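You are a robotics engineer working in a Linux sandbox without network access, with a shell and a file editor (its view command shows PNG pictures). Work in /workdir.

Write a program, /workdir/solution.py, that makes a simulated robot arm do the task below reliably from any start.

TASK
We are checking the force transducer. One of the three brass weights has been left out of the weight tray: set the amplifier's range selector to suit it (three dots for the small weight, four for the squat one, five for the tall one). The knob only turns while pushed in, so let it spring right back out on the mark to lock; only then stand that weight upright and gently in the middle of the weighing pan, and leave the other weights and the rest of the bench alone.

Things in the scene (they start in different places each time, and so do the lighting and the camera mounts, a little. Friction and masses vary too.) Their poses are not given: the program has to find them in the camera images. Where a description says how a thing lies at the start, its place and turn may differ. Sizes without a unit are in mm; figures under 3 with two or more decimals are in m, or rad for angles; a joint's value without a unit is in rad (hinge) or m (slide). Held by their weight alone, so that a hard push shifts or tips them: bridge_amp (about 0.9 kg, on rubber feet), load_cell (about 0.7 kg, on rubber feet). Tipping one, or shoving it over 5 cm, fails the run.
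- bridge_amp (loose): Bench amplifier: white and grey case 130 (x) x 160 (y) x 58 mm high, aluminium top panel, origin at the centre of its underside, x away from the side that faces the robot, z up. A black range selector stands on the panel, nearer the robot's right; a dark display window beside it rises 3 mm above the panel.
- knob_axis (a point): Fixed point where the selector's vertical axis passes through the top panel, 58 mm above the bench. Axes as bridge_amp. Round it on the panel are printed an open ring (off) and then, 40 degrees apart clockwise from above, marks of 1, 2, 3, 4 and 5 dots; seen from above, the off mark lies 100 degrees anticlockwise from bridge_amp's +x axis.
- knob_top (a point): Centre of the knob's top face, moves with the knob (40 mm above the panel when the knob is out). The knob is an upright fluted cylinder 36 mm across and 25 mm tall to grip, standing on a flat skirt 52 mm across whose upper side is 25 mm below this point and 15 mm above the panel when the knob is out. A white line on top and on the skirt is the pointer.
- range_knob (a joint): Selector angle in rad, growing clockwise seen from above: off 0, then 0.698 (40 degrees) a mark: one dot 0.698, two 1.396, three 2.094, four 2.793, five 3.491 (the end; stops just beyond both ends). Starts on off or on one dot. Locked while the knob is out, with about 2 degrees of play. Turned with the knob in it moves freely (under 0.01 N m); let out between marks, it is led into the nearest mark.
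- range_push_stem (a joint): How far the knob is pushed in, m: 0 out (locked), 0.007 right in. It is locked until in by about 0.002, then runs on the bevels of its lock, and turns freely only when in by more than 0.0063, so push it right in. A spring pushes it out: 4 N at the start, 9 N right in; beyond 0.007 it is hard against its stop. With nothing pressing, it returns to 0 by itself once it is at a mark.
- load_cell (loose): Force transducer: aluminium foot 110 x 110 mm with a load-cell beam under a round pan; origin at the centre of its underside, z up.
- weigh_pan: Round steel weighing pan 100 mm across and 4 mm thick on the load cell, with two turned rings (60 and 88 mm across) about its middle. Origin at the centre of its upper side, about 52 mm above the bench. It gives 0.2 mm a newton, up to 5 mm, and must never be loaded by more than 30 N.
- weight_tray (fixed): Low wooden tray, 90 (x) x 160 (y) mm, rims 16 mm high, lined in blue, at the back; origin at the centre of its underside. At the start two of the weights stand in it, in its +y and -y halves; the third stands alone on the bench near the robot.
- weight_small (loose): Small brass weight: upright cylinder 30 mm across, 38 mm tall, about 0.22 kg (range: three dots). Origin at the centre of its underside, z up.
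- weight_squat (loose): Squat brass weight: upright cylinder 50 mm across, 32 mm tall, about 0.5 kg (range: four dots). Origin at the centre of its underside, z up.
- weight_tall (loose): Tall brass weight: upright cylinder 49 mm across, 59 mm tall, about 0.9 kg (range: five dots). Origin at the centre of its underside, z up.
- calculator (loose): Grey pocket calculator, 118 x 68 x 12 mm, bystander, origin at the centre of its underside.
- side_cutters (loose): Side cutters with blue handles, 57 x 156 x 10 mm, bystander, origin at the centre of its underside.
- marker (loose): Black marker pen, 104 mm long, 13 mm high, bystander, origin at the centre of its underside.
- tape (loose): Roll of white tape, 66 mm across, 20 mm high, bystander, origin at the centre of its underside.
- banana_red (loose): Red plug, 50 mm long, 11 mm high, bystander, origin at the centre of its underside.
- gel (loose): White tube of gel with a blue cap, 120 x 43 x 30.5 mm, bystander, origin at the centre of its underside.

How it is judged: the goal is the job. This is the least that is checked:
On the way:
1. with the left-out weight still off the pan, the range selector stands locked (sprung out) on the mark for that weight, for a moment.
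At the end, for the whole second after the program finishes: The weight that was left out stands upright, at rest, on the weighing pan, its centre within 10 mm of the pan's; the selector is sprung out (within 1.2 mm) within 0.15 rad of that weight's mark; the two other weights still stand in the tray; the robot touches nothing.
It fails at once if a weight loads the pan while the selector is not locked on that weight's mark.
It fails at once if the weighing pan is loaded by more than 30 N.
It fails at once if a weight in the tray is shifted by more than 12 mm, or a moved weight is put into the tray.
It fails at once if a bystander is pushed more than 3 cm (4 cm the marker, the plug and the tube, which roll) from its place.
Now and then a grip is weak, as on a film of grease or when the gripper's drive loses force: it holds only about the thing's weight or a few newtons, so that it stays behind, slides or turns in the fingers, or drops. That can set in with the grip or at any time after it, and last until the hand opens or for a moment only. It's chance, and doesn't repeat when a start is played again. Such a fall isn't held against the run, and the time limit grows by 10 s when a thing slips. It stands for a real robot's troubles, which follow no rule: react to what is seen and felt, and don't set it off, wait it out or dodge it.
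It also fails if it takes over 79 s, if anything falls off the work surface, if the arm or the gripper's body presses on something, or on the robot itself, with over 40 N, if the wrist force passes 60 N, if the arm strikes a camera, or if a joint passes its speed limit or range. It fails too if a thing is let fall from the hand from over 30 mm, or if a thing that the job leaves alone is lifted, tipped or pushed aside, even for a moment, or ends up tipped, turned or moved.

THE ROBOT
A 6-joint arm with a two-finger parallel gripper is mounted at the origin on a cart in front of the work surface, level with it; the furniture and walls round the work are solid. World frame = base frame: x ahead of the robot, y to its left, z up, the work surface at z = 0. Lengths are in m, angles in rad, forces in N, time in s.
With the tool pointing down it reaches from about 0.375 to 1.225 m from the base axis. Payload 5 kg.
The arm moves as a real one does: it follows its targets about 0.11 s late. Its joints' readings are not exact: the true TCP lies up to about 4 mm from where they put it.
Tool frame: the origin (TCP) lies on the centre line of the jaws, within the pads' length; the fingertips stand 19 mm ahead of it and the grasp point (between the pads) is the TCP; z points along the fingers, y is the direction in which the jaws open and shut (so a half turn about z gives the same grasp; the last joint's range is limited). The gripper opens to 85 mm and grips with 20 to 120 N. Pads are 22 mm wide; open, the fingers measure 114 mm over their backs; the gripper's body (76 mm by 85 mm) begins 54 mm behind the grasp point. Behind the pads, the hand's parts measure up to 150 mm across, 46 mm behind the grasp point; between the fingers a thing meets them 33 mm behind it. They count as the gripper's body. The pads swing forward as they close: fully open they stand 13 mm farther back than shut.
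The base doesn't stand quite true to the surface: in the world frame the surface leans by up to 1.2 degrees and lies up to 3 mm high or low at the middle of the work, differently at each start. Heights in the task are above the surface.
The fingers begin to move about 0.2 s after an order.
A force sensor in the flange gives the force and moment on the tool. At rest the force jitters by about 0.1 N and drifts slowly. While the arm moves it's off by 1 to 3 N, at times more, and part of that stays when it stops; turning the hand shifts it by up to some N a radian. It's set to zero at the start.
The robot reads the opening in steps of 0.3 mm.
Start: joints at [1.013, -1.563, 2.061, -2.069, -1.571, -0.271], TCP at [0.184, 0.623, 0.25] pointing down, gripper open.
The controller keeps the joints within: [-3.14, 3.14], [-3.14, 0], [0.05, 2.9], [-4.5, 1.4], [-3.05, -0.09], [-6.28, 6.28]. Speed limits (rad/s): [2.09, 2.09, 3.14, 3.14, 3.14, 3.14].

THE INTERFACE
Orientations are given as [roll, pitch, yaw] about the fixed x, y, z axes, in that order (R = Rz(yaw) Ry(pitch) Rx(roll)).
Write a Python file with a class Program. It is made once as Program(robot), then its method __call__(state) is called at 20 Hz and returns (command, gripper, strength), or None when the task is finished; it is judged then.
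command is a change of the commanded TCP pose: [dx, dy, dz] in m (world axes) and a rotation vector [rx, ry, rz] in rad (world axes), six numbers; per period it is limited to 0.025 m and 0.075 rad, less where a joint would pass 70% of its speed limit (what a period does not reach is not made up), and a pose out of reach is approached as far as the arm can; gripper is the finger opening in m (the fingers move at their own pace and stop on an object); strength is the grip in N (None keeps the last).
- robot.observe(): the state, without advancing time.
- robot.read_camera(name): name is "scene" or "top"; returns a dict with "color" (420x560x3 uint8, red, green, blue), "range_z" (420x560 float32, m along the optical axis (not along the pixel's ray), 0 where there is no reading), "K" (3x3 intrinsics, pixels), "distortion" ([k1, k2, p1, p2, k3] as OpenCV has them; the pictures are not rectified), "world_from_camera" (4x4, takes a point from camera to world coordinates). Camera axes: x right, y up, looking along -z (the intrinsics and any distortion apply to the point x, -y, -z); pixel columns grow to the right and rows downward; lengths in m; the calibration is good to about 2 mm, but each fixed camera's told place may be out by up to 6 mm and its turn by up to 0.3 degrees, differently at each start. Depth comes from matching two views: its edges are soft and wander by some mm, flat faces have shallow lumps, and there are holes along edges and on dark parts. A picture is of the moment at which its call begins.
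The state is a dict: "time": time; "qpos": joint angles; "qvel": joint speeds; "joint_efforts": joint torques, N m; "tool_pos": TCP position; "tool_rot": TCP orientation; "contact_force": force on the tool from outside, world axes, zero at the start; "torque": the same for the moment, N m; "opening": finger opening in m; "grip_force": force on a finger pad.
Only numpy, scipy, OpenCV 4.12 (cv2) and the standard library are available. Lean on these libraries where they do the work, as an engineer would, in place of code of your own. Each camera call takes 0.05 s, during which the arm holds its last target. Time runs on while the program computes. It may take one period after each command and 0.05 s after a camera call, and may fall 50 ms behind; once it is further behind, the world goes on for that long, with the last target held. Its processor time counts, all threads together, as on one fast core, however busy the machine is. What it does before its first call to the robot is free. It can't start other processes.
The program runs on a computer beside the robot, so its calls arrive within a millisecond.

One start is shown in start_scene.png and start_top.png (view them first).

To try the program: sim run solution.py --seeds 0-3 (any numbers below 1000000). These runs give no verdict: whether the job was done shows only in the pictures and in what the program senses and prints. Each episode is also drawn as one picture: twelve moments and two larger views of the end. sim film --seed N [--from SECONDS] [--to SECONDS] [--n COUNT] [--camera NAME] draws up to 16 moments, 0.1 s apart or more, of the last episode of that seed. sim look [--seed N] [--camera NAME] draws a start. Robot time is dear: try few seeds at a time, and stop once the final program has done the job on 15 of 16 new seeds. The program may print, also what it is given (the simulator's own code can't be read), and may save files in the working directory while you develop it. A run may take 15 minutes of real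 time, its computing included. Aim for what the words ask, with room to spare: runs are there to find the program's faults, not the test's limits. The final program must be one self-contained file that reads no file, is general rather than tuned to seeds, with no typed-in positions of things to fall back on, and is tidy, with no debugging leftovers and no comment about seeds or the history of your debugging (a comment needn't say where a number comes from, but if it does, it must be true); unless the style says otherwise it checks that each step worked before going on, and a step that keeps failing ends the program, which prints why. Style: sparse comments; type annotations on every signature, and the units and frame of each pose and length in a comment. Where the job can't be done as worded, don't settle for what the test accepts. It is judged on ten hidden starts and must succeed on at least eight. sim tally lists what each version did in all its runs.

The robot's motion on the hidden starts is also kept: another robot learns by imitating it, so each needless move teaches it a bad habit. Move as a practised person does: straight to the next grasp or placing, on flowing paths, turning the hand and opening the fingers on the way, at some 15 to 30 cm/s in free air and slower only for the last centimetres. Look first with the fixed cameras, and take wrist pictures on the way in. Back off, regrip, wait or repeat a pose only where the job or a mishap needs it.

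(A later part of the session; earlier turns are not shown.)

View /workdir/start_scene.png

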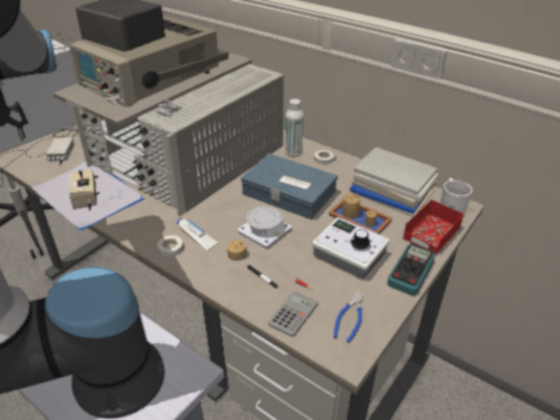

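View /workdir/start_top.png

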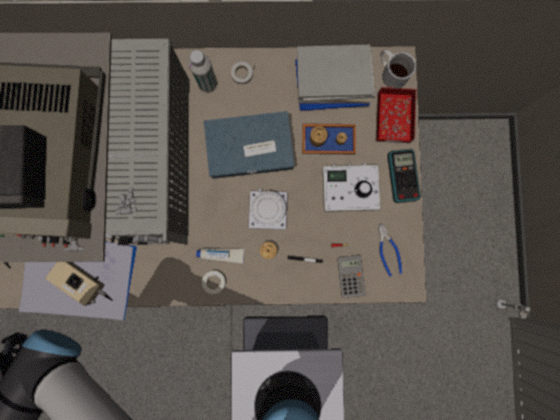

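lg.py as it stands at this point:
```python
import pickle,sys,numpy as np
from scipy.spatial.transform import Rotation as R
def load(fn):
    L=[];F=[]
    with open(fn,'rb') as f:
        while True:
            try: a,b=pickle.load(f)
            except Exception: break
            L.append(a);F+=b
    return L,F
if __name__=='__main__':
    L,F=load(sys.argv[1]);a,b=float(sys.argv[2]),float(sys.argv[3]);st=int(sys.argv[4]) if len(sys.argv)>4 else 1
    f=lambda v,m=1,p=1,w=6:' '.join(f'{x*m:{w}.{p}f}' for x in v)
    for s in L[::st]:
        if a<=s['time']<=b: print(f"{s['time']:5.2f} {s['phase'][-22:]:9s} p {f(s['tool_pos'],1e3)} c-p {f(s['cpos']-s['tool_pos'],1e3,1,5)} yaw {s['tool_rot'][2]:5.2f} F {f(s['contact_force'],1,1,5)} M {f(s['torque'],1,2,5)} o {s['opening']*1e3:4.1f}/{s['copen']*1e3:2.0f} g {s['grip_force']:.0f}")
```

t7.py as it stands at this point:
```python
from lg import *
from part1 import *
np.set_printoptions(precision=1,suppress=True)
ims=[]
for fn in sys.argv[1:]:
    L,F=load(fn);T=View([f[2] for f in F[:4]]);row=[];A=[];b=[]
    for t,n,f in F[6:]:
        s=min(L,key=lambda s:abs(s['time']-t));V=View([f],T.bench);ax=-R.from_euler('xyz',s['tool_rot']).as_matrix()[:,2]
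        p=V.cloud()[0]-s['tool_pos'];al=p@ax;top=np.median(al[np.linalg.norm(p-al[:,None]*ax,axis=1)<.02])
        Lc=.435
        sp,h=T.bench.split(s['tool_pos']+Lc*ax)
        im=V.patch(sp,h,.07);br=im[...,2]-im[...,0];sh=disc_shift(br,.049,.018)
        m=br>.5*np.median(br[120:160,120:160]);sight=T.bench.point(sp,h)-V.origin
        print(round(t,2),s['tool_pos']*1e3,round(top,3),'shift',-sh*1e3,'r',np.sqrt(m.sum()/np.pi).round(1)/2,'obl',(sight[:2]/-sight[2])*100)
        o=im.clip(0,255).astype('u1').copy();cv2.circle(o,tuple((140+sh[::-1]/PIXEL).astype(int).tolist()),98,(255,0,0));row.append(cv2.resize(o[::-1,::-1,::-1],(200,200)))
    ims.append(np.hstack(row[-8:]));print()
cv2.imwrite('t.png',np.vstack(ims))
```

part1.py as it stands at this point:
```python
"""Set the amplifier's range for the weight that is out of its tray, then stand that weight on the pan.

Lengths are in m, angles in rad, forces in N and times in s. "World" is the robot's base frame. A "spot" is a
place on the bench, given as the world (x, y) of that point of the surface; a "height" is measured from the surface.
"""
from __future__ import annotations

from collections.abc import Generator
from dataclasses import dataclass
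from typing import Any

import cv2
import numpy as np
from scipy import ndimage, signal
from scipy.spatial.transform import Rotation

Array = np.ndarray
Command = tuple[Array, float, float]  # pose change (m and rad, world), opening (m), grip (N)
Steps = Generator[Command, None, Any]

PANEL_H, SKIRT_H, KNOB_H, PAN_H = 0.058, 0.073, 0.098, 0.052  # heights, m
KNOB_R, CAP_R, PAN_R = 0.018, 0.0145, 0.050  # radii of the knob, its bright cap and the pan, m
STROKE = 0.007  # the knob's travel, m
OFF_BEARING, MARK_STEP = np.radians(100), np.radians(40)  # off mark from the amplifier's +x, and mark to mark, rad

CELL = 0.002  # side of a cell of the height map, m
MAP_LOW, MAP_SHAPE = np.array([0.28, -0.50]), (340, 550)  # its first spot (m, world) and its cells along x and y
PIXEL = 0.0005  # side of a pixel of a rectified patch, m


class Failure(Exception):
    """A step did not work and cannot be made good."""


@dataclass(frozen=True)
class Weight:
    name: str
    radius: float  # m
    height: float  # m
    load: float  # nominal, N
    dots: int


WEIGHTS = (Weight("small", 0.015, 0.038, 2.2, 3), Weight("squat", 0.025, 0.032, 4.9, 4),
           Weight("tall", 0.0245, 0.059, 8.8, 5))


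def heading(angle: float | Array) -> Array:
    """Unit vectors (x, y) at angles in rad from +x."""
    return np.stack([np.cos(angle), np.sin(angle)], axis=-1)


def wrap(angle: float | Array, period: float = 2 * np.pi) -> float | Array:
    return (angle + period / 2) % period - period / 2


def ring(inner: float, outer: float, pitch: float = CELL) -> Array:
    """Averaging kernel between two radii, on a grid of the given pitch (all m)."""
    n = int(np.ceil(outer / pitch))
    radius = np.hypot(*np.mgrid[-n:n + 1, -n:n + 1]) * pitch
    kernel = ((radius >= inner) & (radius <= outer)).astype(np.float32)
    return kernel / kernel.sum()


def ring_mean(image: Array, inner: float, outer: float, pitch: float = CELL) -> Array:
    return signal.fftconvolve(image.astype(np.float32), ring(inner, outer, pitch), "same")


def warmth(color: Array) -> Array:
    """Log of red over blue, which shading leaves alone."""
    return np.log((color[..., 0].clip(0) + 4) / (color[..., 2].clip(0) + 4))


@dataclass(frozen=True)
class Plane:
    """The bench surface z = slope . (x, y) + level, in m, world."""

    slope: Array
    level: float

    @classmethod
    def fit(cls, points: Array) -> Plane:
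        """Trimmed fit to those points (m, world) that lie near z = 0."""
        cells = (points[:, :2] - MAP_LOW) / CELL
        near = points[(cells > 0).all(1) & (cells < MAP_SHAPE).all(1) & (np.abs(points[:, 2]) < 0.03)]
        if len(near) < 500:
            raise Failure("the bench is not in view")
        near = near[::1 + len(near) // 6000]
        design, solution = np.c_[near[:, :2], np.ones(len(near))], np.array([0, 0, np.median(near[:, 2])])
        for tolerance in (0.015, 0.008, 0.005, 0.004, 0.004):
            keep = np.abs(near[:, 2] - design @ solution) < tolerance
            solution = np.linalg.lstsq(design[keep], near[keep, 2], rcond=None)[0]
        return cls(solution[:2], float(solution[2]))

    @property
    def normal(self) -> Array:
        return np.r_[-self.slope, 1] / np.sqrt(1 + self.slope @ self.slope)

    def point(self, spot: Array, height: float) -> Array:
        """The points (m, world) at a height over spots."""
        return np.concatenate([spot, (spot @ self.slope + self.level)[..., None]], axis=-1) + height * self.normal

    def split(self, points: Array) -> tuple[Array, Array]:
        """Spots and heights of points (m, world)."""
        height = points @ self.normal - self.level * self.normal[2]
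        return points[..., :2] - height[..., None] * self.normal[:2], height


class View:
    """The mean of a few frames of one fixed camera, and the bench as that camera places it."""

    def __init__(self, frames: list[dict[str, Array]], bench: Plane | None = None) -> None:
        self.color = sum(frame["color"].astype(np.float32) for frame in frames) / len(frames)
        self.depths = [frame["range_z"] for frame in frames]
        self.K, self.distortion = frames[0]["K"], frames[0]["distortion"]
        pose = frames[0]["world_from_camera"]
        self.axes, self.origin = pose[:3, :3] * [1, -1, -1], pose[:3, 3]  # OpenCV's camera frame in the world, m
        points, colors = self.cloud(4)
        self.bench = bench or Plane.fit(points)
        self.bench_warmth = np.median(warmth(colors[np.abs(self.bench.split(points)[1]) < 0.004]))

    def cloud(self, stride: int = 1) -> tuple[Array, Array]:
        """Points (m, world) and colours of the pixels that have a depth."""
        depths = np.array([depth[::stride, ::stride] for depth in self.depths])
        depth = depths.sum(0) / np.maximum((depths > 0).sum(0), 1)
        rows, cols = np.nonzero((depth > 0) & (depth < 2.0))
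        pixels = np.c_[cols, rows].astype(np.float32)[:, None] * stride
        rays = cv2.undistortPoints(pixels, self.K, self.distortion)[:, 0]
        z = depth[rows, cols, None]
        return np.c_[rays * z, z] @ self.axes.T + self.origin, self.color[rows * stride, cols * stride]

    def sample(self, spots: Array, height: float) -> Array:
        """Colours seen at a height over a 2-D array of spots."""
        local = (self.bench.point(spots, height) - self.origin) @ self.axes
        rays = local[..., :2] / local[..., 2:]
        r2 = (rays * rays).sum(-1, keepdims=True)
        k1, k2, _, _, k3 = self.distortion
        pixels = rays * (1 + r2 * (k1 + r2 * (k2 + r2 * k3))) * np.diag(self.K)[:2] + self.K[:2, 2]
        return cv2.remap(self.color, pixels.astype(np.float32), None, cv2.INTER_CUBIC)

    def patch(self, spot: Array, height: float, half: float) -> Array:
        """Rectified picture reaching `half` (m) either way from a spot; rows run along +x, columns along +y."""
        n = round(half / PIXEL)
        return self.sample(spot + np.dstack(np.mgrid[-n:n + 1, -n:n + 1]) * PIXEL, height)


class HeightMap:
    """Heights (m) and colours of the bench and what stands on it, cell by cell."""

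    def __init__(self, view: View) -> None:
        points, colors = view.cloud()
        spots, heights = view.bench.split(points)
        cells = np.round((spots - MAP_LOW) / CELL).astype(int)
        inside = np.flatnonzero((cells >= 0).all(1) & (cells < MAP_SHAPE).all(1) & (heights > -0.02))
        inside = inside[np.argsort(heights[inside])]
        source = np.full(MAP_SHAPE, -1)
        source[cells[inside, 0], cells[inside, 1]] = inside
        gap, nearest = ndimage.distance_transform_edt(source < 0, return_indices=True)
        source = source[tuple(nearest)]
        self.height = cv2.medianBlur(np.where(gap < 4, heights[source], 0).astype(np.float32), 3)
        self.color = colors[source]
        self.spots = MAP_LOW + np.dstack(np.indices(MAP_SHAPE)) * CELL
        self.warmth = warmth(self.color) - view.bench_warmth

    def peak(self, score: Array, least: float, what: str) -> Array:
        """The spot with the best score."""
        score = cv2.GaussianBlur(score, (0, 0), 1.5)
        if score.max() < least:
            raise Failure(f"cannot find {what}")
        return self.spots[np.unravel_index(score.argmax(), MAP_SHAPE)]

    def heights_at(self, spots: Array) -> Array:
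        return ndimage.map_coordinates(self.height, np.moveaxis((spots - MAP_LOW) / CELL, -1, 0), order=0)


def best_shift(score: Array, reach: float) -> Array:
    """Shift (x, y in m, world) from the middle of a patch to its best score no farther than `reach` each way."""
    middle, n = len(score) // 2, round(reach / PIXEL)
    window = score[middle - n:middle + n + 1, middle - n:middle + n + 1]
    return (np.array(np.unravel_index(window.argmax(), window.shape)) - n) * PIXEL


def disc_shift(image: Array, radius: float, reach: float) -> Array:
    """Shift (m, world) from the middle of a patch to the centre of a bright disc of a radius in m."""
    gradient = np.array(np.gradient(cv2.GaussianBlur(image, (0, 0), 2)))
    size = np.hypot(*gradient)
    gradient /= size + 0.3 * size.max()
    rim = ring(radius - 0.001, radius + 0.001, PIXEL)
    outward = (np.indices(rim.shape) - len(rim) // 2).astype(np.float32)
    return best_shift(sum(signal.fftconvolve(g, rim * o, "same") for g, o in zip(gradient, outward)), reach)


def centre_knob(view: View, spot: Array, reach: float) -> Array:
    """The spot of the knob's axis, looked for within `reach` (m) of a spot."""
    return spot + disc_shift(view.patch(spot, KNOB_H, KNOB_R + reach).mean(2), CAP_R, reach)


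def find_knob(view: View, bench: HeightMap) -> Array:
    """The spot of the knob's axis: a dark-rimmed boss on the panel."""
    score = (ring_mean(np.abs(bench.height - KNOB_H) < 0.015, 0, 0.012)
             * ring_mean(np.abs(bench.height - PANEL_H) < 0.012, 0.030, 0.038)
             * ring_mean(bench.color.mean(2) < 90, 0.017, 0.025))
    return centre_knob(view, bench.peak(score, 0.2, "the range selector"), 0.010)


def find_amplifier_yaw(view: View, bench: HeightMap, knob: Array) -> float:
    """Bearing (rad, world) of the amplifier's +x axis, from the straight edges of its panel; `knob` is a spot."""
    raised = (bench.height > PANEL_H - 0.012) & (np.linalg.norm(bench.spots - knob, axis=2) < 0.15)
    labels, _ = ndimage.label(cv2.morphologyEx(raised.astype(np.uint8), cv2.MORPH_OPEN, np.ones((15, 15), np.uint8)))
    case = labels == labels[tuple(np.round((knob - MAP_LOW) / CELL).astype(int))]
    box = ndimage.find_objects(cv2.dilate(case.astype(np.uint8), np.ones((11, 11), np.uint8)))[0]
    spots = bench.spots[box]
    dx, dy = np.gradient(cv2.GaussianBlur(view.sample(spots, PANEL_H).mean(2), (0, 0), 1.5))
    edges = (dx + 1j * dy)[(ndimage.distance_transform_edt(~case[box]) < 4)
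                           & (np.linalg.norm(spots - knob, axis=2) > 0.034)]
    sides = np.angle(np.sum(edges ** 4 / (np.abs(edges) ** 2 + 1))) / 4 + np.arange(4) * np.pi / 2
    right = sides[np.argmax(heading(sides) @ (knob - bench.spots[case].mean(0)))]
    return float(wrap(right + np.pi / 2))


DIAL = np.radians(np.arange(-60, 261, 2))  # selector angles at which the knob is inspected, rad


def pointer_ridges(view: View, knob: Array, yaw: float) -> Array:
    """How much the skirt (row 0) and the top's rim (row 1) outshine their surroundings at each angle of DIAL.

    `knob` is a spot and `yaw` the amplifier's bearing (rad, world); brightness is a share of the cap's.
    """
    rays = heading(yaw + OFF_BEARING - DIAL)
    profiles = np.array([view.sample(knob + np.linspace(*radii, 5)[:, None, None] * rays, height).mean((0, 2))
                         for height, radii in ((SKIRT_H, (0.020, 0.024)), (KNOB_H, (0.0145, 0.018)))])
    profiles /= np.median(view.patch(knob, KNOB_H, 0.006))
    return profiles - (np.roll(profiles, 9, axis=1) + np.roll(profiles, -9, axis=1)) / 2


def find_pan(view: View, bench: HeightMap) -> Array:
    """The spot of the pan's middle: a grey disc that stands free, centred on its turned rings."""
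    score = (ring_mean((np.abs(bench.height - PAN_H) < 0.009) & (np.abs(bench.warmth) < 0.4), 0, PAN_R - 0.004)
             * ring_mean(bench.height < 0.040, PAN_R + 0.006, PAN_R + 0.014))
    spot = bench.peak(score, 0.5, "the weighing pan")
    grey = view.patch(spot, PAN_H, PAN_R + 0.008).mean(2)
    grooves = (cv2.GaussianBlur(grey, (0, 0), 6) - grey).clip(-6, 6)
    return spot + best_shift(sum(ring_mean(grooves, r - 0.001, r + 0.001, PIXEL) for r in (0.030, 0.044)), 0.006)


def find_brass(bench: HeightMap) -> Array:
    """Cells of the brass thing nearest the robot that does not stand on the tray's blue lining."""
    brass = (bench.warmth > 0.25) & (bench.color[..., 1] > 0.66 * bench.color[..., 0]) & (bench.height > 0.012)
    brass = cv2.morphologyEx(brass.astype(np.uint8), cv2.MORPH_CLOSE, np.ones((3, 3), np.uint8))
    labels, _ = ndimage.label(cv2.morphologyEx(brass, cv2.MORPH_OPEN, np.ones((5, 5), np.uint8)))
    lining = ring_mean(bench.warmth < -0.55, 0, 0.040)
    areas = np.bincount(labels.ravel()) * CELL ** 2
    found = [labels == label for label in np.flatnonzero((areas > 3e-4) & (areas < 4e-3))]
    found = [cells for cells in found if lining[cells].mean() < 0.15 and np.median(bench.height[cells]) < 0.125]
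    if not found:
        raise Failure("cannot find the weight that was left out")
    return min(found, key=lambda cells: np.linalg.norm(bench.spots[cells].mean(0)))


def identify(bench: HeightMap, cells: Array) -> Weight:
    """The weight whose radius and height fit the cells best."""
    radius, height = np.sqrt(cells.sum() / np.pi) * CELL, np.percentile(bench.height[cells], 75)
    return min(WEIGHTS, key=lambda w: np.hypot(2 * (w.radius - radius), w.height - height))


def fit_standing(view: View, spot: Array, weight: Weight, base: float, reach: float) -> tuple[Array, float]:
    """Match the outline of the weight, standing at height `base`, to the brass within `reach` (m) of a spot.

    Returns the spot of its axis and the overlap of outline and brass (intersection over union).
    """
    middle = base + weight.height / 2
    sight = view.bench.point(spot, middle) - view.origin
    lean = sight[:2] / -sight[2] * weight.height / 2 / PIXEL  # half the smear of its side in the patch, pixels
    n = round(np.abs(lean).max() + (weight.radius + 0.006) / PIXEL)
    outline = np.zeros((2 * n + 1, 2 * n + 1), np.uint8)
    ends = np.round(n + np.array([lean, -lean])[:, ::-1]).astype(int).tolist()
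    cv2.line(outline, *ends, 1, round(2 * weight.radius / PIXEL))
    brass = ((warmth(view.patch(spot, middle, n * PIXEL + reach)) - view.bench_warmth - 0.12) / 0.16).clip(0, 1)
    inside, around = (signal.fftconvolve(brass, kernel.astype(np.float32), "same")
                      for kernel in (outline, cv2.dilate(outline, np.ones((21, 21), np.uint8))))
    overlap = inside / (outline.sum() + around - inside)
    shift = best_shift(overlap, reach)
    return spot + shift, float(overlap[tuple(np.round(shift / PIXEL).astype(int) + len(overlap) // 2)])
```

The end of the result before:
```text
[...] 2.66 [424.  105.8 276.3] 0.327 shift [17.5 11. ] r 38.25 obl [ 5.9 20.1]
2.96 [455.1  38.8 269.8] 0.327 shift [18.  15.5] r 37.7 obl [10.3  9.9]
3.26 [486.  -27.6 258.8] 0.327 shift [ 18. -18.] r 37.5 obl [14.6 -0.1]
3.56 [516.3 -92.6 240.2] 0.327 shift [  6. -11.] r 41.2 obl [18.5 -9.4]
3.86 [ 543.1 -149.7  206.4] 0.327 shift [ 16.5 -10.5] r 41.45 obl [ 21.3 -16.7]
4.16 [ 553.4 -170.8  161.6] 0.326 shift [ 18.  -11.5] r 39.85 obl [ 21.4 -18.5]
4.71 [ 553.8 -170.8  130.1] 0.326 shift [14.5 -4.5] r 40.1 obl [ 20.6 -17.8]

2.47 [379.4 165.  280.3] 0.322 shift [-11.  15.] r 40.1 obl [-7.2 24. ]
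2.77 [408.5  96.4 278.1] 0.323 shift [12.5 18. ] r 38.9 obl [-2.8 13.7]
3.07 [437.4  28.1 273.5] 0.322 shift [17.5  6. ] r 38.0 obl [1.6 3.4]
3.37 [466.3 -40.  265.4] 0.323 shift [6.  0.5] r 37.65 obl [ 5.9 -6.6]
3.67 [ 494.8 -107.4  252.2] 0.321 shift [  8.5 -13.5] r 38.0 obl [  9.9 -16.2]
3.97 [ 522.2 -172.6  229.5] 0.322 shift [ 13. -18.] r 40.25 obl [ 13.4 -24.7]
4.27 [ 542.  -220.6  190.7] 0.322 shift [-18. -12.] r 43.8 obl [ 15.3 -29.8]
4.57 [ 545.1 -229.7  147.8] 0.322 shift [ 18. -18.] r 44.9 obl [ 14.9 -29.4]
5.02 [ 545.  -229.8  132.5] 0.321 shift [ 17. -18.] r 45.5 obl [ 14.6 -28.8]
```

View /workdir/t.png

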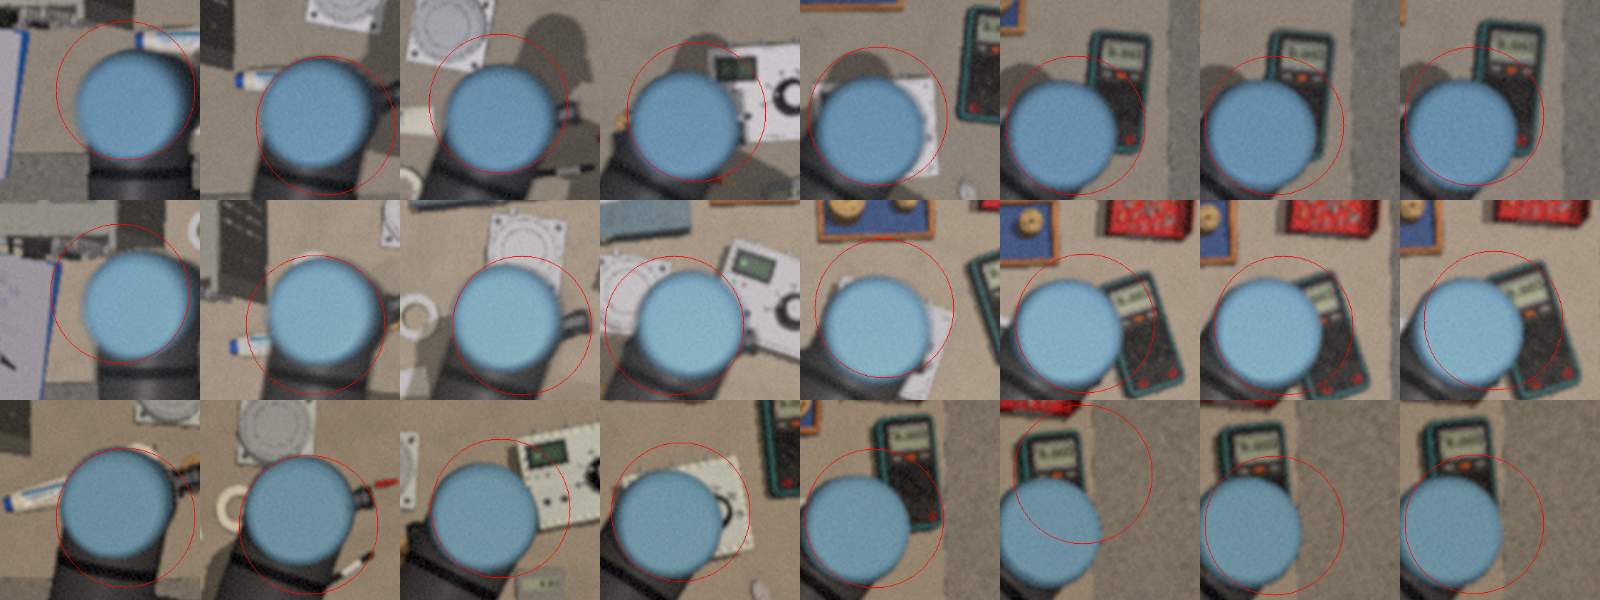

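```bash
cd /workdir; sed -i 's/Lc=.435/Lc=top-float(os.environ["D"])/; s/disc_shift(br,.049,.018)/disc_shift(br,.0425,.018)/; s/,98,(255/,85,(255/; s/^ims=\[\]/import os;ims=[]/' t7.py; for D in 0.0 0.008; do D=$D python3 t7.py $(grep -ho '/workdir/data/r.*pkl' o26 o15 o1); done
python3 - <<'E'
from lg import *
for fn,k in (('data/r220751_1537.pkl',(519,-201.5)),('data/r220786_1551.pkl',(558,-162))):
    L,_=load(fn);L=[s for s in L if s['phase']=='probe'][8:-10]
    A=[];b=[]
    for s in L:
        c,n=np.cos(s['tool_rot'][2]),np.sin(s['tool_rot'][2]);A+=[[1,0,c,-n],[0,1,n,c]];b+=list(s['tool_pos'][:2]*1e3)
    x=np.linalg.lstsq(A,b,rcond=None)[0];print(x,x[:2]-k)
E
```

View /workdir/t.png

```text
2.46 [373.3 158.4 279.8] 0.323 shift [ 9.  -5.5] r 45.05 obl [-2.3 21.4]
2.76 [401.4  88.8 276.6] 0.324 shift [10.  -5.5] r 44.8 obl [ 1.2 12.7]
3.06 [429.5  19.7 270.4] 0.323 shift [ 9.5 -6. ] r 44.05 obl [4.7 4. ]
3.36 [457.3 -49.  259.7] 0.323 shift [10.  -7.5] r 43.8 obl [ 8.  -4.5]
3.66 [ 484.6 -116.3  241.8] 0.323 shift [10.5 -8.5] r 43.55 obl [ 11.1 -12.4]
3.96 [ 508.8 -176.5  208.9] 0.323 shift [10.5 -6.5] r 43.85 obl [ 13.5 -18.9]
4.26 [ 518.1 -200.4  164.4] 0.324 shift [10.5 -4.5] r 43.85 obl [ 13.9 -20.6]
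4.81 [ 518.2 -201.2  132.5] 0.323 shift [10.5 -5. ] r 43.7 obl [ 13.4 -20. ]

2.36 [392.8 173.2 279.5] 0.328 shift [ 4. -2.] r 44.7 obl [ 1.1 26.5]
2.66 [424.  105.8 276.3] 0.327 shift [ 3.5 -2.5] r 44.3 obl [ 5.1 17.5]
2.96 [455.1  38.8 269.8] 0.327 shift [ 4.5 -4. ] r 43.8 obl [9.  8.8]
3.26 [486.  -27.6 258.8] 0.327 shift [ 5.  -5.5] r 43.5 obl [12.7  0.2]
3.56 [516.3 -92.6 240.2] 0.327 shift [ 5.  -6.5] r 43.2 obl [16.1 -7.9]
3.86 [ 543.1 -149.7  206.4] 0.327 shift [ 4.  -5.5] r 46.0 obl [ 18.6 -14.3]
4.16 [ 553.4 -170.8  161.6] 0.326 shift [ 3.5 -3.5] r 45.2 obl [ 18.8 -16. ]
4.71 [ 553.8 -170.8  130.1] 0.326 shift [ 4. -4.] r 44.2 obl [ 18.3 -15.4]

2.47 [379.4 165.  280.3] 0.322 shift [ 7. -4.] r 45.4 obl [-6.3 20.5]
2.77 [408.5  96.4 278.1] 0.323 shift [ 4.5 -4.5] r 45.05 obl [-2.5 11.7]
3.07 [437.4  28.1 273.5] 0.322 shift [ 4.  -3.5] r 44.3 obl [1.2 2.9]
3.37 [466.3 -40.  265.4] 0.323 shift [ 5.5 -5.5] r 43.75 obl [ 4.9 -5.7]
3.67 [ 494.8 -107.4  252.2] 0.321 shift [ 6.5 -6.5] r 43.6 obl [  8.3 -13.9]
3.97 [ 522.2 -172.6  229.5] 0.322 shift [ 7.  -6.5] r 44.1 obl [ 11.4 -21.3]
4.27 [ 542.  -220.6  190.7] 0.322 shift [ 7.5 -7.5] r 43.7 obl [ 13.2 -25.9]
4.57 [ 545.1 -229.7  147.8] 0.322 shift [ 7.5 -7.5] r 43.9 obl [ 12.9 -25.7]
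5.02 [ 545.  -229.8  132.5] 0.321 shift [ 6.5 -7. ] r 44.0 obl [ 12.7 -25.3]

2.46 [373.3 158.4 279.8] 0.323 shift [ 9.5 -7.5] r 45.5 obl [-2.3 21.2]
2.76 [401.4  88.8 276.6] 0.324 shift [10. -7.] r 45.2 obl [ 1.2 12.5]
3.06 [429.5  19.7 270.4] 0.323 shift [ 9. -7.] r 44.5 obl [4.6 3.9]
3.36 [457.3 -49.  259.7] 0.323 shift [ 9.  -7.5] r 44.25 obl [ 8.  -4.4]
3.66 [ 484.6 -116.3  241.8] 0.323 shift [10.  -7.5] r 43.9 obl [ 11.  -12.3]
3.96 [ 508.8 -176.5  208.9] 0.323 shift [ 9.5 -5. ] r 44.25 obl [ 13.4 -18.7]
4.26 [ 518.1 -200.4  164.4] 0.324 shift [ 9.5 -3. ] r 44.2 obl [ 13.8 -20.4]
4.81 [ 518.2 -201.2  132.5] 0.323 shift [10. -3.] r 44.1 obl [ 13.3 -19.8]

2.36 [392.8 173.2 279.5] 0.328 shift [ 4.  -4.5] r 44.8 obl [ 1.1 26.2]
2.66 [424.  105.8 276.3] 0.327 shift [ 3.  -4.5] r 44.75 obl [ 5.  17.4]
2.96 [455.1  38.8 269.8] 0.327 shift [ 3.5 -5. ] r 44.25 obl [8.9 8.7]
3.26 [486.  -27.6 258.8] 0.327 shift [ 4.  -5.5] r 43.95 obl [12.6  0.2]
3.56 [516.3 -92.6 240.2] 0.327 shift [ 3.5 -6. ] r 43.6 obl [16.  -7.8]
3.86 [ 543.1 -149.7  206.4] 0.327 shift [ 2.5 -4. ] r 46.1 obl [ 18.5 -14.2]
4.16 [ 553.4 -170.8  161.6] 0.326 shift [ 1.5 -2. ] r 45.35 obl [ 18.7 -15.8]
4.71 [ 553.8 -170.8  130.1] 0.326 shift [ 2. -2.] r 44.35 obl [ 18.1 -15.3]

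2.47 [379.4 165.  280.3] 0.322 shift [ 7.5 -6.5] r 45.85 obl [-6.2 20.3]
2.77 [408.5  96.4 278.1] 0.323 shift [ 6.5 -6.5] r 45.55 obl [-2.5 11.6]
3.07 [437.4  28.1 273.5] 0.322 shift [ 3.  -4.5] r 44.75 obl [1.2 2.9]
3.37 [466.3 -40.  265.4] 0.323 shift [ 4.  -4.5] r 44.2 obl [ 4.8 -5.6]
3.67 [ 494.8 -107.4  252.2] 0.321 shift [ 5.5 -4.5] r 44.05 obl [  8.2 -13.7]
3.97 [ 522.2 -172.6  229.5] 0.322 shift [ 5. -4.] r 44.55 obl [ 11.3 -21.1]
4.27 [ 542.  -220.6  190.7] 0.322 shift [ 6.  -4.5] r 44.1 obl [ 13.  -25.7]
4.57 [ 545.1 -229.7  147.8] 0.322 shift [ 5.5 -4.5] r 44.3 obl [ 12.8 -25.5]
5.02 [ 545.  -229.8  132.5] 0.321 shift [ 5.  -4.5] r 44.35 obl [ 12.5 -25. ]

[ 5.26775955e+02 -2.02075612e+02 -8.63782263e+00  3.26976596e-01] [ 7.77595524 -0.57561246]
[ 5.59137360e+02 -1.64922026e+02 -5.15507885e+00  2.76844092e-01] [ 1.13736022 -2.9220263 ]
```

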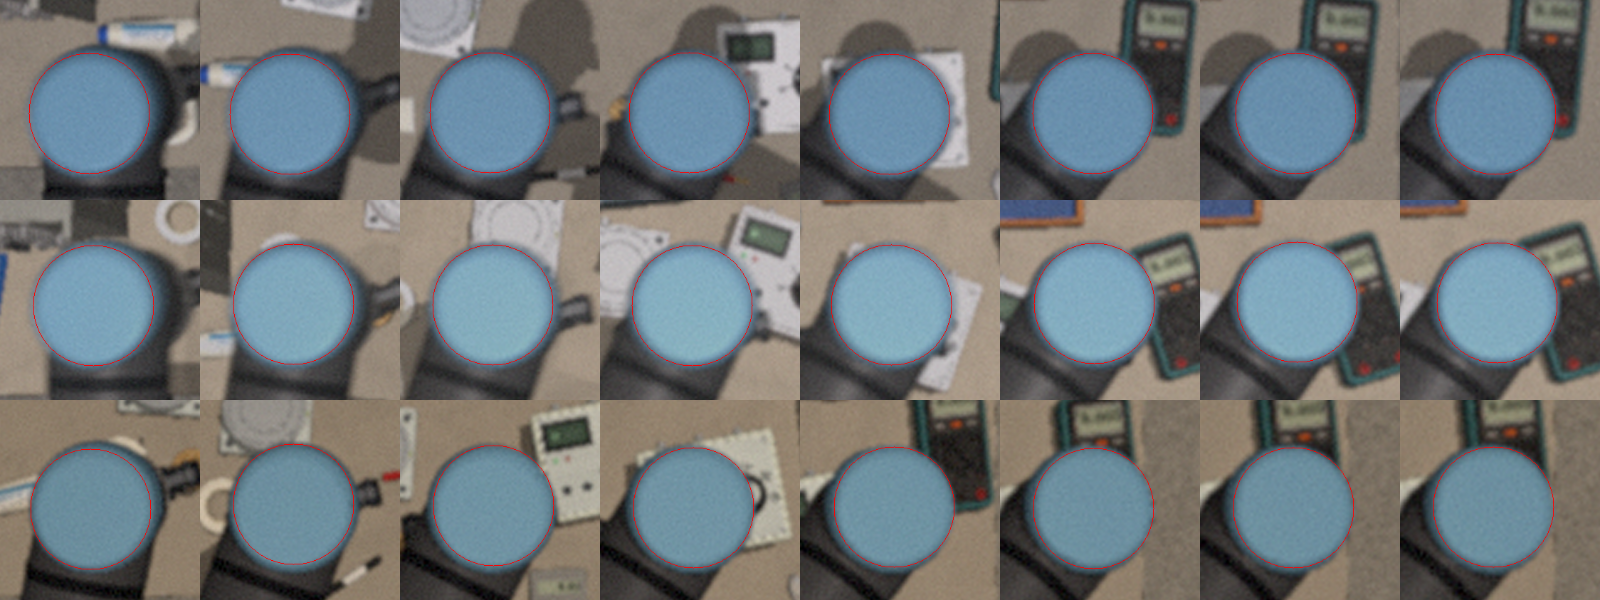

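```bash
cd /workdir; python3 - <<'E'
s=open('part1.py').read()
s=s.replace('''DIAL = np.radians(np.arange(-60, 261, 2))  # selector angles at which the knob is inspected, rad


''','')
s=s.replace('''
CELL = 0.002''','''DIAL = np.radians(np.arange(-40, 241, 2))  # selector angles at which the pointer is looked for, rad

DT = 0.05  # control period, s
LEVER = 0.27  # force sensor to fingertips, m
WRIST_BACK, WRIST_R = 0.324, 0.0425  # the wrist's blue cap: distance behind the TCP and radius, m
KNOB_GRIP, WEIGHT_GRIP, KNOB_PUSH = 20.0, 50.0, 15.0  # N
ATTEMPTS = 4

CELL = 0.002''')
s=s.replace('''@dataclass(frozen=True)
class Weight''','''class Bump(Exception):
    """The hand, or what it holds, met something in free air."""


@dataclass(frozen=True)
class Weight''')
s=s.replace('''

def find_pan''','''

def pointer_angle(ridges: Array, low: float, high: float) -> tuple[float, float]:
    """The selector angle (rad) of the strongest ridge between two angles, snapped to a near mark, and its strength."""
    strength = np.where((DIAL > low - 0.2) & (DIAL < high + 0.2), ridges, -1)
    angle = DIAL[strength.argmax()]
    off_mark = wrap(angle, MARK_STEP)
    return float(angle - off_mark if abs(off_mark) < 0.19 else angle), float(strength.max())


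def find_pan''')
s=s.replace('''"""How much the skirt (row 0) and the top's rim (row 1) outshine their surroundings at each angle of DIAL.''','''"""How much the knob's skirt and the rim of its top outshine their surroundings at each angle of DIAL.''')
s=s.replace('''    profiles = np.array([view.sample(knob + np.linspace(*radii, 5)[:, None, None] * rays, height).mean((0, 2))
                         for height, radii in ((SKIRT_H, (0.020, 0.024)), (KNOB_H, (0.0145, 0.018)))])
    profiles /= np.median(view.patch(knob, KNOB_H, 0.006))
    return profiles - (np.roll(profiles, 9, axis=1) + np.roll(profiles, -9, axis=1)) / 2
''','''    profile = sum(view.sample(knob + np.linspace(*radii, 5)[:, None, None] * rays, height).mean((0, 2))
                  for height, radii in ((SKIRT_H, (0.020, 0.024)), (KNOB_H, (CAP_R, KNOB_R))))
    profile /= np.median(view.patch(knob, KNOB_H, 0.006))
    return profile - (np.roll(profile, 9) + np.roll(profile, -9)) / 2
''')
s=s.replace('''        return ndimage.map_coordinates(self.height, np.moveaxis((spots - MAP_LOW) / CELL, -1, 0), order=0)
''','''        return ndimage.map_coordinates(self.height, np.moveaxis((spots - MAP_LOW) / CELL, -1, 0), order=0)

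    def obstacles(self, tcp: Array) -> tuple[Array, Array]:
        """Spots and heights of what stands on the bench, without the arm, whose TCP is at `tcp` (m, world)."""
        spots, heights = self.spots[::5, ::5], cv2.dilate(self.height, np.ones((5, 5), np.uint8))[::5, ::5]
        along = (spots @ tcp[:2] / (tcp[:2] @ tcp[:2])).clip(0, 1)
        arm = (heights > 0.15) & (np.linalg.norm(spots - along[..., None] * tcp[:2], axis=2) < 0.26)
        keep = (heights > 0.012) & ~arm
        return spots[keep], heights[keep]
''')
s+='''

def find_wrist(view: View, tcp: Array, back: Array) -> Array | None:
    """Where the arm's readings put its wrist cap less where the camera sees it (m, world); None if it is not seen.

    `tcp` is in m, world, and `back` is the unit vector from the TCP towards the wrist.
    """
    points = view.cloud(4)[0] - tcp
    along = points @ back
    on_cap = (np.abs(along - WRIST_BACK) < 0.03) & (np.linalg.norm(points - along[:, None] * back, axis=1) < 0.022)
    if on_cap.sum() < 8:
        return None
    seen = np.median(along[on_cap])
    spot, height = view.bench.split(tcp + (seen - 0.008) * back)  # its outline lies a little below its top
    color = view.patch(spot, height, WRIST_R + 0.022)
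    return (WRIST_BACK - seen) * back - np.r_[disc_shift(color[..., 2] - color[..., 0], WRIST_R, 0.020), 0]
'''
open('part1.py','w').write(s)
E
cat > part2.py <<'E'


def tip_reach(opening: float) -> float:
    """How far (m) the fingertips stand ahead of the TCP at an opening in m."""
    return 0.019 - 0.013 * (opening / 0.085) ** 2.5


def ease(share: float | Array) -> float | Array:
    share = np.clip(share, 0, 1)
    return share * share * (3 - 2 * share)


def paced(path: Array, speed: float, accel: float, end_speed: float = 0.0) -> Array:
    """One point of a path per period, from rest, within a speed and an acceleration (in the path's units and s)."""
    path = path[np.r_[True, np.linalg.norm(np.diff(path, axis=0), axis=1) > 1e-7]]
    lengths = np.linalg.norm(np.diff(path, axis=0), axis=1)
    tangents = np.diff(path, axis=0) / lengths[:, None]
    curvature = 2 * np.linalg.norm(np.diff(tangents, axis=0), axis=1) / (lengths[1:] + lengths[:-1])
    limits = np.r_[0, np.minimum(speed ** 2, accel / (curvature + 1e-9)), end_speed ** 2]
    run = np.r_[0, np.cumsum(lengths)]
    speeds = np.sqrt((limits + 2 * accel * np.abs(run[:, None] - run)).min(1))
    times = np.r_[0, np.cumsum(2 * lengths / (speeds[1:] + speeds[:-1]))]
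    ticks = np.linspace(0, times[-1], int(np.ceil(times[-1] / DT)) + 1)[1:]
    return np.stack([np.interp(ticks, times, axis) for axis in path.T], axis=1)


class Program:
    def __init__(self, robot: Any) -> None:
        self.robot = robot
        self.steps = self.run()
        self.state: dict[str, Any] = {}
        self.opening, self.grip = 0.085, KNOB_GRIP  # ordered: m, N
        self.shift = np.zeros(3)  # a place by the arm's readings less the same by the top camera, m, world

    def __call__(self, state: dict[str, Any]) -> Command | None:
        self.state = state
        try:
            return next(self.steps, None)
        except (Failure, Bump) as reason:
            print(f"Stopped: {reason}.")
            return None

    # Sensing

    def look(self, camera: str, count: int, bench: Plane | None = None) -> View:
        return View([self.robot.read_camera(camera) for _ in range(count)], bench)

    def wrench(self) -> Array:
        """Force on the fingertips (N, world) and moment about z (N m).

        The sideways force comes from the moments, which unlike the force readings hardly drift as the hand turns.
        """
        mx, my, mz = self.state["torque"]
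        return np.array([-my / LEVER, mx / LEVER, self.state["contact_force"][2], mz])

    def tip_height(self, opening: float) -> float:
        """Height of the fingertips (m) at an opening in m."""
        return self.bench.split(self.state["tool_pos"] - self.shift)[1] - tip_reach(opening)

    def survey(self) -> None:
        top, scene = self.look("top", 4), self.look("scene", 1)
        self.bench, self.scene_bench, self.map = top.bench, scene.bench, HeightMap(top)
        self.up = (top.bench.normal + scene.bench.normal) / 2
        self.obstacles = self.map.obstacles(self.pos)
        self.knob, self.pan = find_knob(top, self.map), find_pan(top, self.map)  # spots
        self.amplifier_yaw = find_amplifier_yaw(top, self.map, self.knob)  # rad, world
        ridges = pointer_ridges(top, self.knob, self.amplifier_yaw)
        self.selector, _ = pointer_angle(ridges, 0, MARK_STEP)  # rad
        self.bare_ridges = np.where(np.abs(DIAL - self.selector) > 0.55, ridges, 0)
        self.scene_shift = centre_knob(scene, self.knob, 0.022) - self.knob  # scene's spots less the top camera's, m
        self.weight = identify(self.map, find_brass(self.map))
        self.locate_weight(top)
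        print(f"The {self.weight.name} weight is out; the selector is at {np.degrees(self.selector):.0f} degrees.")

    def locate_weight(self, top: View) -> None:
        cells = find_brass(self.map)
        spot = self.map.spots[cells].mean(0)
        self.weight_base = PAN_H if np.linalg.norm(spot - self.pan) < PAN_R else 0.0  # height of its underside
        self.weight_spot, overlap = fit_standing(top, spot, self.weight, self.weight_base, 0.008)
        if overlap < 0.75:
            raise Failure("the weight is not standing upright")

    def selector_is_set(self) -> bool:
        """Read the pointer; if it is off the weight's mark, note where it stands."""
        top = self.look("top", 3, self.bench)
        knob = centre_knob(top, self.knob, 0.012)
        ridges = pointer_ridges(top, knob, self.amplifier_yaw) - self.bare_ridges
        angle, strength = pointer_angle(ridges, 0, 5 * MARK_STEP)
        print("DBG pointer", np.degrees(DIAL[ridges.argmax()]), strength, "amp moved", (knob - self.knob) * 1e3)
        self.knob, self.selector = knob, angle
        return abs(angle - self.weight.dots * MARK_STEP) < 0.01

    def seen_standing(self, spot: Array, base: float) -> Array | None:
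        """The weight's spot if the scene camera, which sees under the hand, shows it standing near a spot."""
        scene = self.look("scene", 2, self.scene_bench)
        found, overlap = fit_standing(scene, spot + self.scene_shift, self.weight, base, 0.015)
        print("DBG scene", (found - self.scene_shift - spot) * 1e3, overlap)
        return found - self.scene_shift if overlap > 0.4 else None

    # Planning

    def tcp_over(self, spot: Array, tips: float, opening: float) -> Array:
        """The TCP (m, world) that puts the fingertips at height `tips` over a spot, at an opening in m."""
        return self.bench.point(spot, tips + tip_reach(opening)) + self.shift

    def pointing_down(self, yaw: float) -> Rotation:
        """Hand orientation (world) square to the bench; the jaws close along `yaw` - 90 degrees."""
        return Rotation.from_rotvec(np.cross([0, 0, 1], self.up)) * Rotation.from_euler("xyz", [np.pi, 0, yaw])

    def grasp_yaw(self, near: float) -> float:
        """The hand yaw (rad, world) near `near` that leaves the fingers most room beside the weight."""
        yaws = near + np.radians(np.arange(-90, 90, 10))
        sides = np.linspace(0.010, 0.030, 8) + self.weight.radius
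        footprint = np.stack(np.meshgrid(np.linspace(-0.016, 0.016, 9), np.r_[sides, -sides]), -1).reshape(-1, 2)
        spots = self.weight_spot + footprint @ np.stack([heading(yaws), heading(yaws + np.pi / 2)], axis=1)
        crowding = (self.map.heights_at(spots) - self.weight_base - 0.008).clip(0).mean(1)
        return float(yaws[np.argmin(crowding + 1e-4 * np.abs(yaws - near))])

    def headroom(self, points: Array, hang: float) -> Array:
        """Spare height (m) of the hand at TCP points (m, world), its lowest point being `hang` (m) below the TCP."""
        spots, heights = self.bench.split(points - self.shift)
        gaps = spatial.distance.cdist(spots, self.obstacles[0])
        under_fingers = ((gaps < 0.050) * self.obstacles[1]).max(1) + hang
        under_body = ((gaps < 0.095) * self.obstacles[1]).max(1) - 0.035
        return heights - np.maximum(under_fingers, under_body) - 0.010

    def route(self, goal: Array, hang: float, rise: float, fall: float, bow: float) -> Array:
        """An arc (m, world) to `goal` that clears the bench's things.

        It leaves and arrives vertically for at least `rise` and `fall` (m), and arches by the share `bow` of its span.
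        """
        lack = -self.headroom(np.array([self.pos, goal]), hang)
        first, last = self.pos + self.up * max(rise, lack[0]), goal + self.up * max(fall, lack[1])
        span = np.linalg.norm((last - first)[:2])
        t = np.linspace(0, 1, 80)[:, None]
        for extra in np.arange(0, 0.3, 0.01):
            crest = min(first[2], last[2]) + bow * span + extra
            leave, arrive = (end + self.up * max(crest - end[2], bow * span / 2) for end in (first, last))
            if lack[0] < -0.05:
                leave = first + 0.3 * (last - first) * [1, 1, 0] + self.up * extra
            arc = (1 - t) ** 3 * first + 3 * t * (1 - t) * ((1 - t) * leave + t * arrive) + t ** 3 * last
            if self.headroom(arc[::2], hang).min() > -0.003:
                return np.vstack([np.linspace(self.pos, first, 12), arc, np.linspace(last, goal, 12)])
        raise Failure("there is no clear way for the hand")

    def poses(self, path: Array, yaw: float, speed: float = 0.3, end_speed: float = 0.0) -> list[tuple[Array, Rotation]]:
        """Poses (m, world), one a period, along a path, the hand turning to `yaw` (rad, world) on the way."""
        turn = (self.pointing_down(yaw) * self.rot.inv()).as_rotvec()
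        points = paced(path, speed, 0.7, end_speed)
        while 1.5 * np.linalg.norm(turn) / (0.7 * len(points)) > 0.07:
            speed *= 0.85
            points = paced(path, speed, 0.7, end_speed)
        shares = ease((np.linspace(0, 1, len(points)) - 0.1) / 0.7)
        self.yaw = yaw
        return list(zip(points, Rotation.from_rotvec(shares[:, None] * turn) * self.rot))

    # Moving

    def step(self, pos: Array | None = None, rot: Rotation | None = None) -> Steps:
        """Order a pose (m, world) for one period."""
        pos, rot = self.pos if pos is None else pos, self.rot if rot is None else rot
        change = np.r_[pos - self.pos, (rot * self.rot.inv()).as_rotvec()]
        self.pos, self.rot = pos, rot
        yield change, self.opening, self.grip

    def wait(self, seconds: float) -> Steps:
        for _ in range(round(seconds / DT)):
            yield from self.step()

    def fly(self, poses: list[tuple[Array, Rotation]]) -> Steps:
        for pos, rot in poses:
            yield from self.step(pos, rot)

    def give_way(self, felt: Array, push: float | None = None) -> Array:
        """A small move (m, world) that eases the sideways part of a wrench and, if given, holds a push in N."""
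        move = np.r_[felt[:2], 0] * 2e-5
        return move if push is None else move + self.up * np.clip((felt[2] - push) * 1e-5, -2e-4, 2e-4)

    # The selector

    def reach_knob(self, yaw: float) -> Steps:
        """Bring the open fingers down round the knob, checking the camera against the wrist on the way in."""
        self.opening = 0.054
        goal = self.tcp_over(self.knob, SKIRT_H + 0.012, 0.045)
        poses = self.poses(self.route(goal, 0.019, 0, 0.030, 0.18), yaw, end_speed=0.02)
        near = next(i for i, (pos, _) in enumerate(poses) if np.linalg.norm(pos - goal) < 0.11)
        yield from self.fly(poses[:near])
        back = -Rotation.from_euler("xyz", self.state["tool_rot"]).as_matrix()[:, 2]
        shift = find_wrist(self.look("top", 1, self.bench), self.state["tool_pos"], back)
        if shift is None:
            raise Failure("the top camera does not see the wrist")
        print("DBG wrist shift", shift * 1e3)
        change, self.shift = shift - self.shift, shift
        yield from self.fly([(pos + change * ease(i / 8), rot) for i, (pos, rot) in enumerate(poses[near:], 1)])

    def push_knob(self) -> Generator[Command, None, Array | None]:
        """Push the knob right in with the fingertips on its skirt, then grip it.

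        Returns the wrench of the free hand, or None if the knob is not in and held.
        """
        bottom, free, zero = SKIRT_H - STROKE, [], self.wrench()  # `bottom`: the tips' height with the knob in, m
        for tick in range(90):
            self.opening = max(self.opening - 0.002, 2 * KNOB_R + 0.005)
            if tick < 7:
                free.append(self.wrench())
                zero = np.median(free[-4:], axis=0)
            felt, tips = self.wrench() - zero, self.tip_height(2 * KNOB_R)
            if felt[2] > 11.5 or tips < SKIRT_H - STROKE - 0.008:
                break
            if felt[2] > 3:
                bottom = max(bottom, tips - STROKE + 0.0005)
            ordered = tips + (self.pos - self.state["tool_pos"]) @ self.up
            speed = 0.020 if ordered > bottom + 0.002 and felt[2] < 7.5 else 0.007
            yield from self.step(self.pos - self.up * speed * DT + self.give_way(felt) * (4 if felt[2] < 3 else 1))
        if felt[2] <= 11.5 or tips > SKIRT_H:
            return None
        self.opening, self.grip = 0.0, KNOB_GRIP
        yield from self.step(self.pos + self.up * 0.0009)
        for _ in range(7):
            yield from self.step(self.pos + self.give_way(self.wrench() - zero, KNOB_PUSH))
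        return zero if abs(self.state["opening"] - 2 * KNOB_R) < 0.003 else None

    def turn_knob(self, angle: float, zero: Array) -> Steps:
        """Turn the knob clockwise by `angle` (rad), the TCP circling the knob's own axis as that shows itself."""
        start, start_yaw, moment = self.pos, self.yaw, self.wrench()[3]
        turns, places, trim = [], [], np.zeros(3)  # as complex numbers: the hand's heading and its (x, y) in m, world
        for turned in np.r_[paced(np.linspace([0], [angle], 60), 1.3, 2.5)[:, 0], angle, angle]:
            turns.append(np.exp(1j * self.state["tool_rot"][2]))
            places.append(complex(*self.state["tool_pos"][:2]))
            spread = np.array(turns) - np.mean(turns)
            arm = np.vdot(spread, places) / (np.vdot(spread, spread) + 0.005)  # knob's axis to TCP at yaw 0, m
            felt = self.wrench() - zero
            if abs(self.wrench()[3] - moment) > 0.25:
                self.yaw += wrap(self.state["tool_rot"][2] - self.yaw)
                yield from self.step(None, self.pointing_down(self.yaw))
                break
            moment += 0.15 * (self.wrench()[3] - moment)
            trim += self.give_way(felt, KNOB_PUSH)
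            self.yaw = start_yaw - turned
            swing = arm * (np.exp(1j * self.yaw) - np.exp(1j * start_yaw))
            yield from self.step(start + trim + [swing.real, swing.imag, 0], self.pointing_down(self.yaw))
        self.selector += start_yaw - self.yaw
        if abs(start_yaw - self.yaw) > 1.0:
            axis = np.mean(places) - arm * np.mean(turns)
            touched = np.array([axis.real, axis.imag, self.state["tool_pos"][2]])
            old = self.shift
            self.shift = self.shift + touched - self.tcp_over(self.knob, SKIRT_H - STROKE, 2 * KNOB_R)
            print("DBG touch - wrist", (self.shift - old) * 1e3, "arm", arm * 1e3)

    def set_range(self, grasp_yaw: float) -> Steps:
        """Turn the selector to the weight's mark, ending with the hand at the yaw (rad, world) for the weight."""
        angle = self.weight.dots * MARK_STEP - self.selector
        yield from self.reach_knob(self.yaw + wrap(grasp_yaw + angle - self.yaw, np.pi))
        zero = yield from self.push_knob()
        if zero is not None:
            yield from self.turn_knob(angle, zero)
        self.opening = 2 * KNOB_R + 0.007
        yield from self.wait(0.15)
        for _ in range(6):
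            yield from self.step(self.pos + self.up * 0.0013)

    # The weight

    def reach_weight(self, yaw: float) -> Steps:
        width = 2 * self.weight.radius
        self.hold = max(0.006, self.weight.height - 0.040)  # fingertips over the weight's underside, m
        goal = self.tcp_over(self.weight_spot, self.weight_base + self.hold, width)
        poses = self.poses(self.route(goal, 0.019, 0, self.weight.height - self.hold + 0.010, 0.15), yaw)
        yield from self.fly(poses[:4])
        self.opening = width + 0.022
        yield from self.fly(poses[4:])

    def holding(self) -> bool:
        return abs(self.state["opening"] - 2 * self.weight.radius) < 0.005

    def close_on_weight(self) -> Generator[Command, None, bool]:
        for _ in range(16):
            if self.state["grip_force"] > 0.6 * WEIGHT_GRIP:
                break
            yield from self.step()
        return self.holding()

    def carry(self) -> Generator[Command, None, bool]:
        """Carry the weight to just above the pan's middle; False if it is lost on the way."""
        width = 2 * self.weight.radius
        goal = self.tcp_over(self.pan, PAN_H + self.hold + 0.015, width)
        path = self.route(goal, self.hold + tip_reach(width), 0.030, 0.003, 0.10)
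        for pos, rot in self.poses(path, self.yaw, 0.22, 0.02):
            if not self.holding():
                return False
            yield from self.step(pos, rot)
        return True

    def set_down(self) -> Generator[Command, None, bool]:
        """Lower the weight until the pan bears it; False if it is lost first."""
        hanging = [self.wrench()[2]]
        for tick in range(100):
            if not self.holding():
                return False
            if tick < 7:
                hanging.append(self.wrench()[2])
            borne = self.wrench()[2] - np.median(hanging[-5:])
            gap = self.tip_height(2 * self.weight.radius) - self.hold - PAN_H
            if borne > max(0.8 * self.weight.load, 2.5) or gap < -0.005:
                print("DBG touchdown gap", gap * 1e3, borne)
                yield from self.step(self.pos + self.up * 0.0006)
                return True
            yield from self.step(self.pos - self.up * DT * (0.020 if gap > 0.005 and borne < 2 else 0.008))
        return False

    def let_go(self) -> Steps:
        """Open the fingers and lift them clear of the weight."""
        self.opening = 2 * self.weight.radius + 0.022
        yield from self.wait(0.25)
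        rise = self.weight.height - self.hold + 0.030
        yield from self.fly(self.poses(np.linspace(self.pos, self.pos + self.up * rise, 30), self.yaw))
        yield from self.wait(0.1)

    def run(self) -> Steps:
        self.pos, self.rot = self.state["tool_pos"].copy(), Rotation.from_euler("xyz", self.state["tool_rot"])
        self.yaw = float(self.state["tool_rot"][2])  # ordered TCP pose: m and rad, world
        self.survey()
        sight = self.weight_spot - self.robot_scene_origin if False else None
        yaw = self.grasp_yaw(np.radians(45))
        yield from self.set_range(yaw)
        yield from self.reach_weight(self.yaw + wrap(yaw - self.yaw, np.pi))
        self.opening, self.grip = 0.0, WEIGHT_GRIP
        yield from self.step()
        print("DBG set", self.selector_is_set())
        ok = (yield from self.close_on_weight()) and (yield from self.carry()) and (yield from self.set_down())
        print("DBG ok", ok)
        yield from self.let_go()
        self.seen_standing(self.pan, PAN_H)
E
sed -i 's/import ndimage, signal$/import ndimage, signal, spatial/' part1.py
cat part1.py part2.py logger.py > dbg.py; sim run dbg.py --seeds 5-7
```

```text
seed 5: ran (16.9 s, 0.15 s of it while the program computed)
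  peaks (forces smoothed over 0.04 s; joint_speed as a share of its limit): {'wrist_N': 42.43, 'joint_speed': 0.41}
  printed:
    /workdir/data/r221148_1753.pkl
    The squat weight is out; the selector is at 0 degrees.
    DBG wrist shift [ 4.004271   -0.94584596 -3.45730487]
    DBG touch - wrist [-1.33831334  2.08608856 -2.9261779 ] arm (0.5988148308525142-0.004784298249366475j)
    DBG pointer 158.0 0.37850362062454224 amp moved [ 0.5 -1. ]
    DBG set True
    DBG touchdown gap 0.08143803191175414 5.113544132742651
    DBG ok True
    DBG scene [5.5 1.5] 0.7341262499816326
seed 6: ran (16.07 s, 0.17 s of it while the program computed)
  peaks (forces smoothed over 0.04 s; joint_speed as a share of its limit): {'wrist_N': 20.41, 'joint_speed': 0.47}
  printed:
    /workdir/data/r221149_1754.pkl
    The small weight is out; the selector is at 20 degrees.
    DBG wrist shift [ 2.94973085  0.52298317 -7.00402549]
    DBG touch - wrist [-3.34749866  3.28047791 -1.05087899] arm (-4.83097135251521+0.11593029544113838j)
    DBG pointer 119.99999999999999 0.27956622838974 amp moved [ 0. -1.]
    DBG set True
    DBG touchdown gap 0.13328195800163534 2.6488524509760984
    DBG ok True
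    DBG scene [6.  4.5] 0.5995011910773898
seed 7: ran (15.42 s, 0.17 s of it while the program computed)
  peaks (forces smoothed over 0.04 s; joint_speed as a share of its limit): {'wrist_N': 24.32, 'joint_speed': 0.41}
  printed:
    /workdir/data/r221148_1756.pkl
    The small weight is out; the selector is at 40 degrees.
    DBG wrist shift [ 4.0414821   0.54751836 -2.86020871]
    DBG touch - wrist [-4.0991234   3.53645112  1.39941159] arm (-5.881919788898619+0.15269970428797558j)
    DBG pointer 122.0 0.3303733468055725 amp moved [2.  1.5]
    DBG set True
    DBG touchdown gap -0.23719087844861764 3.524292732780488
    DBG ok True
    DBG scene [ 2. -5.] 0.4254574981416189
seed 5 drawn, picture: /workdir/pics/film_41_5.png
seed 6 drawn, picture: /workdir/pics/film_41_6.png
seed 7 drawn, picture: /workdir/pics/film_41_7.png
3 run
```

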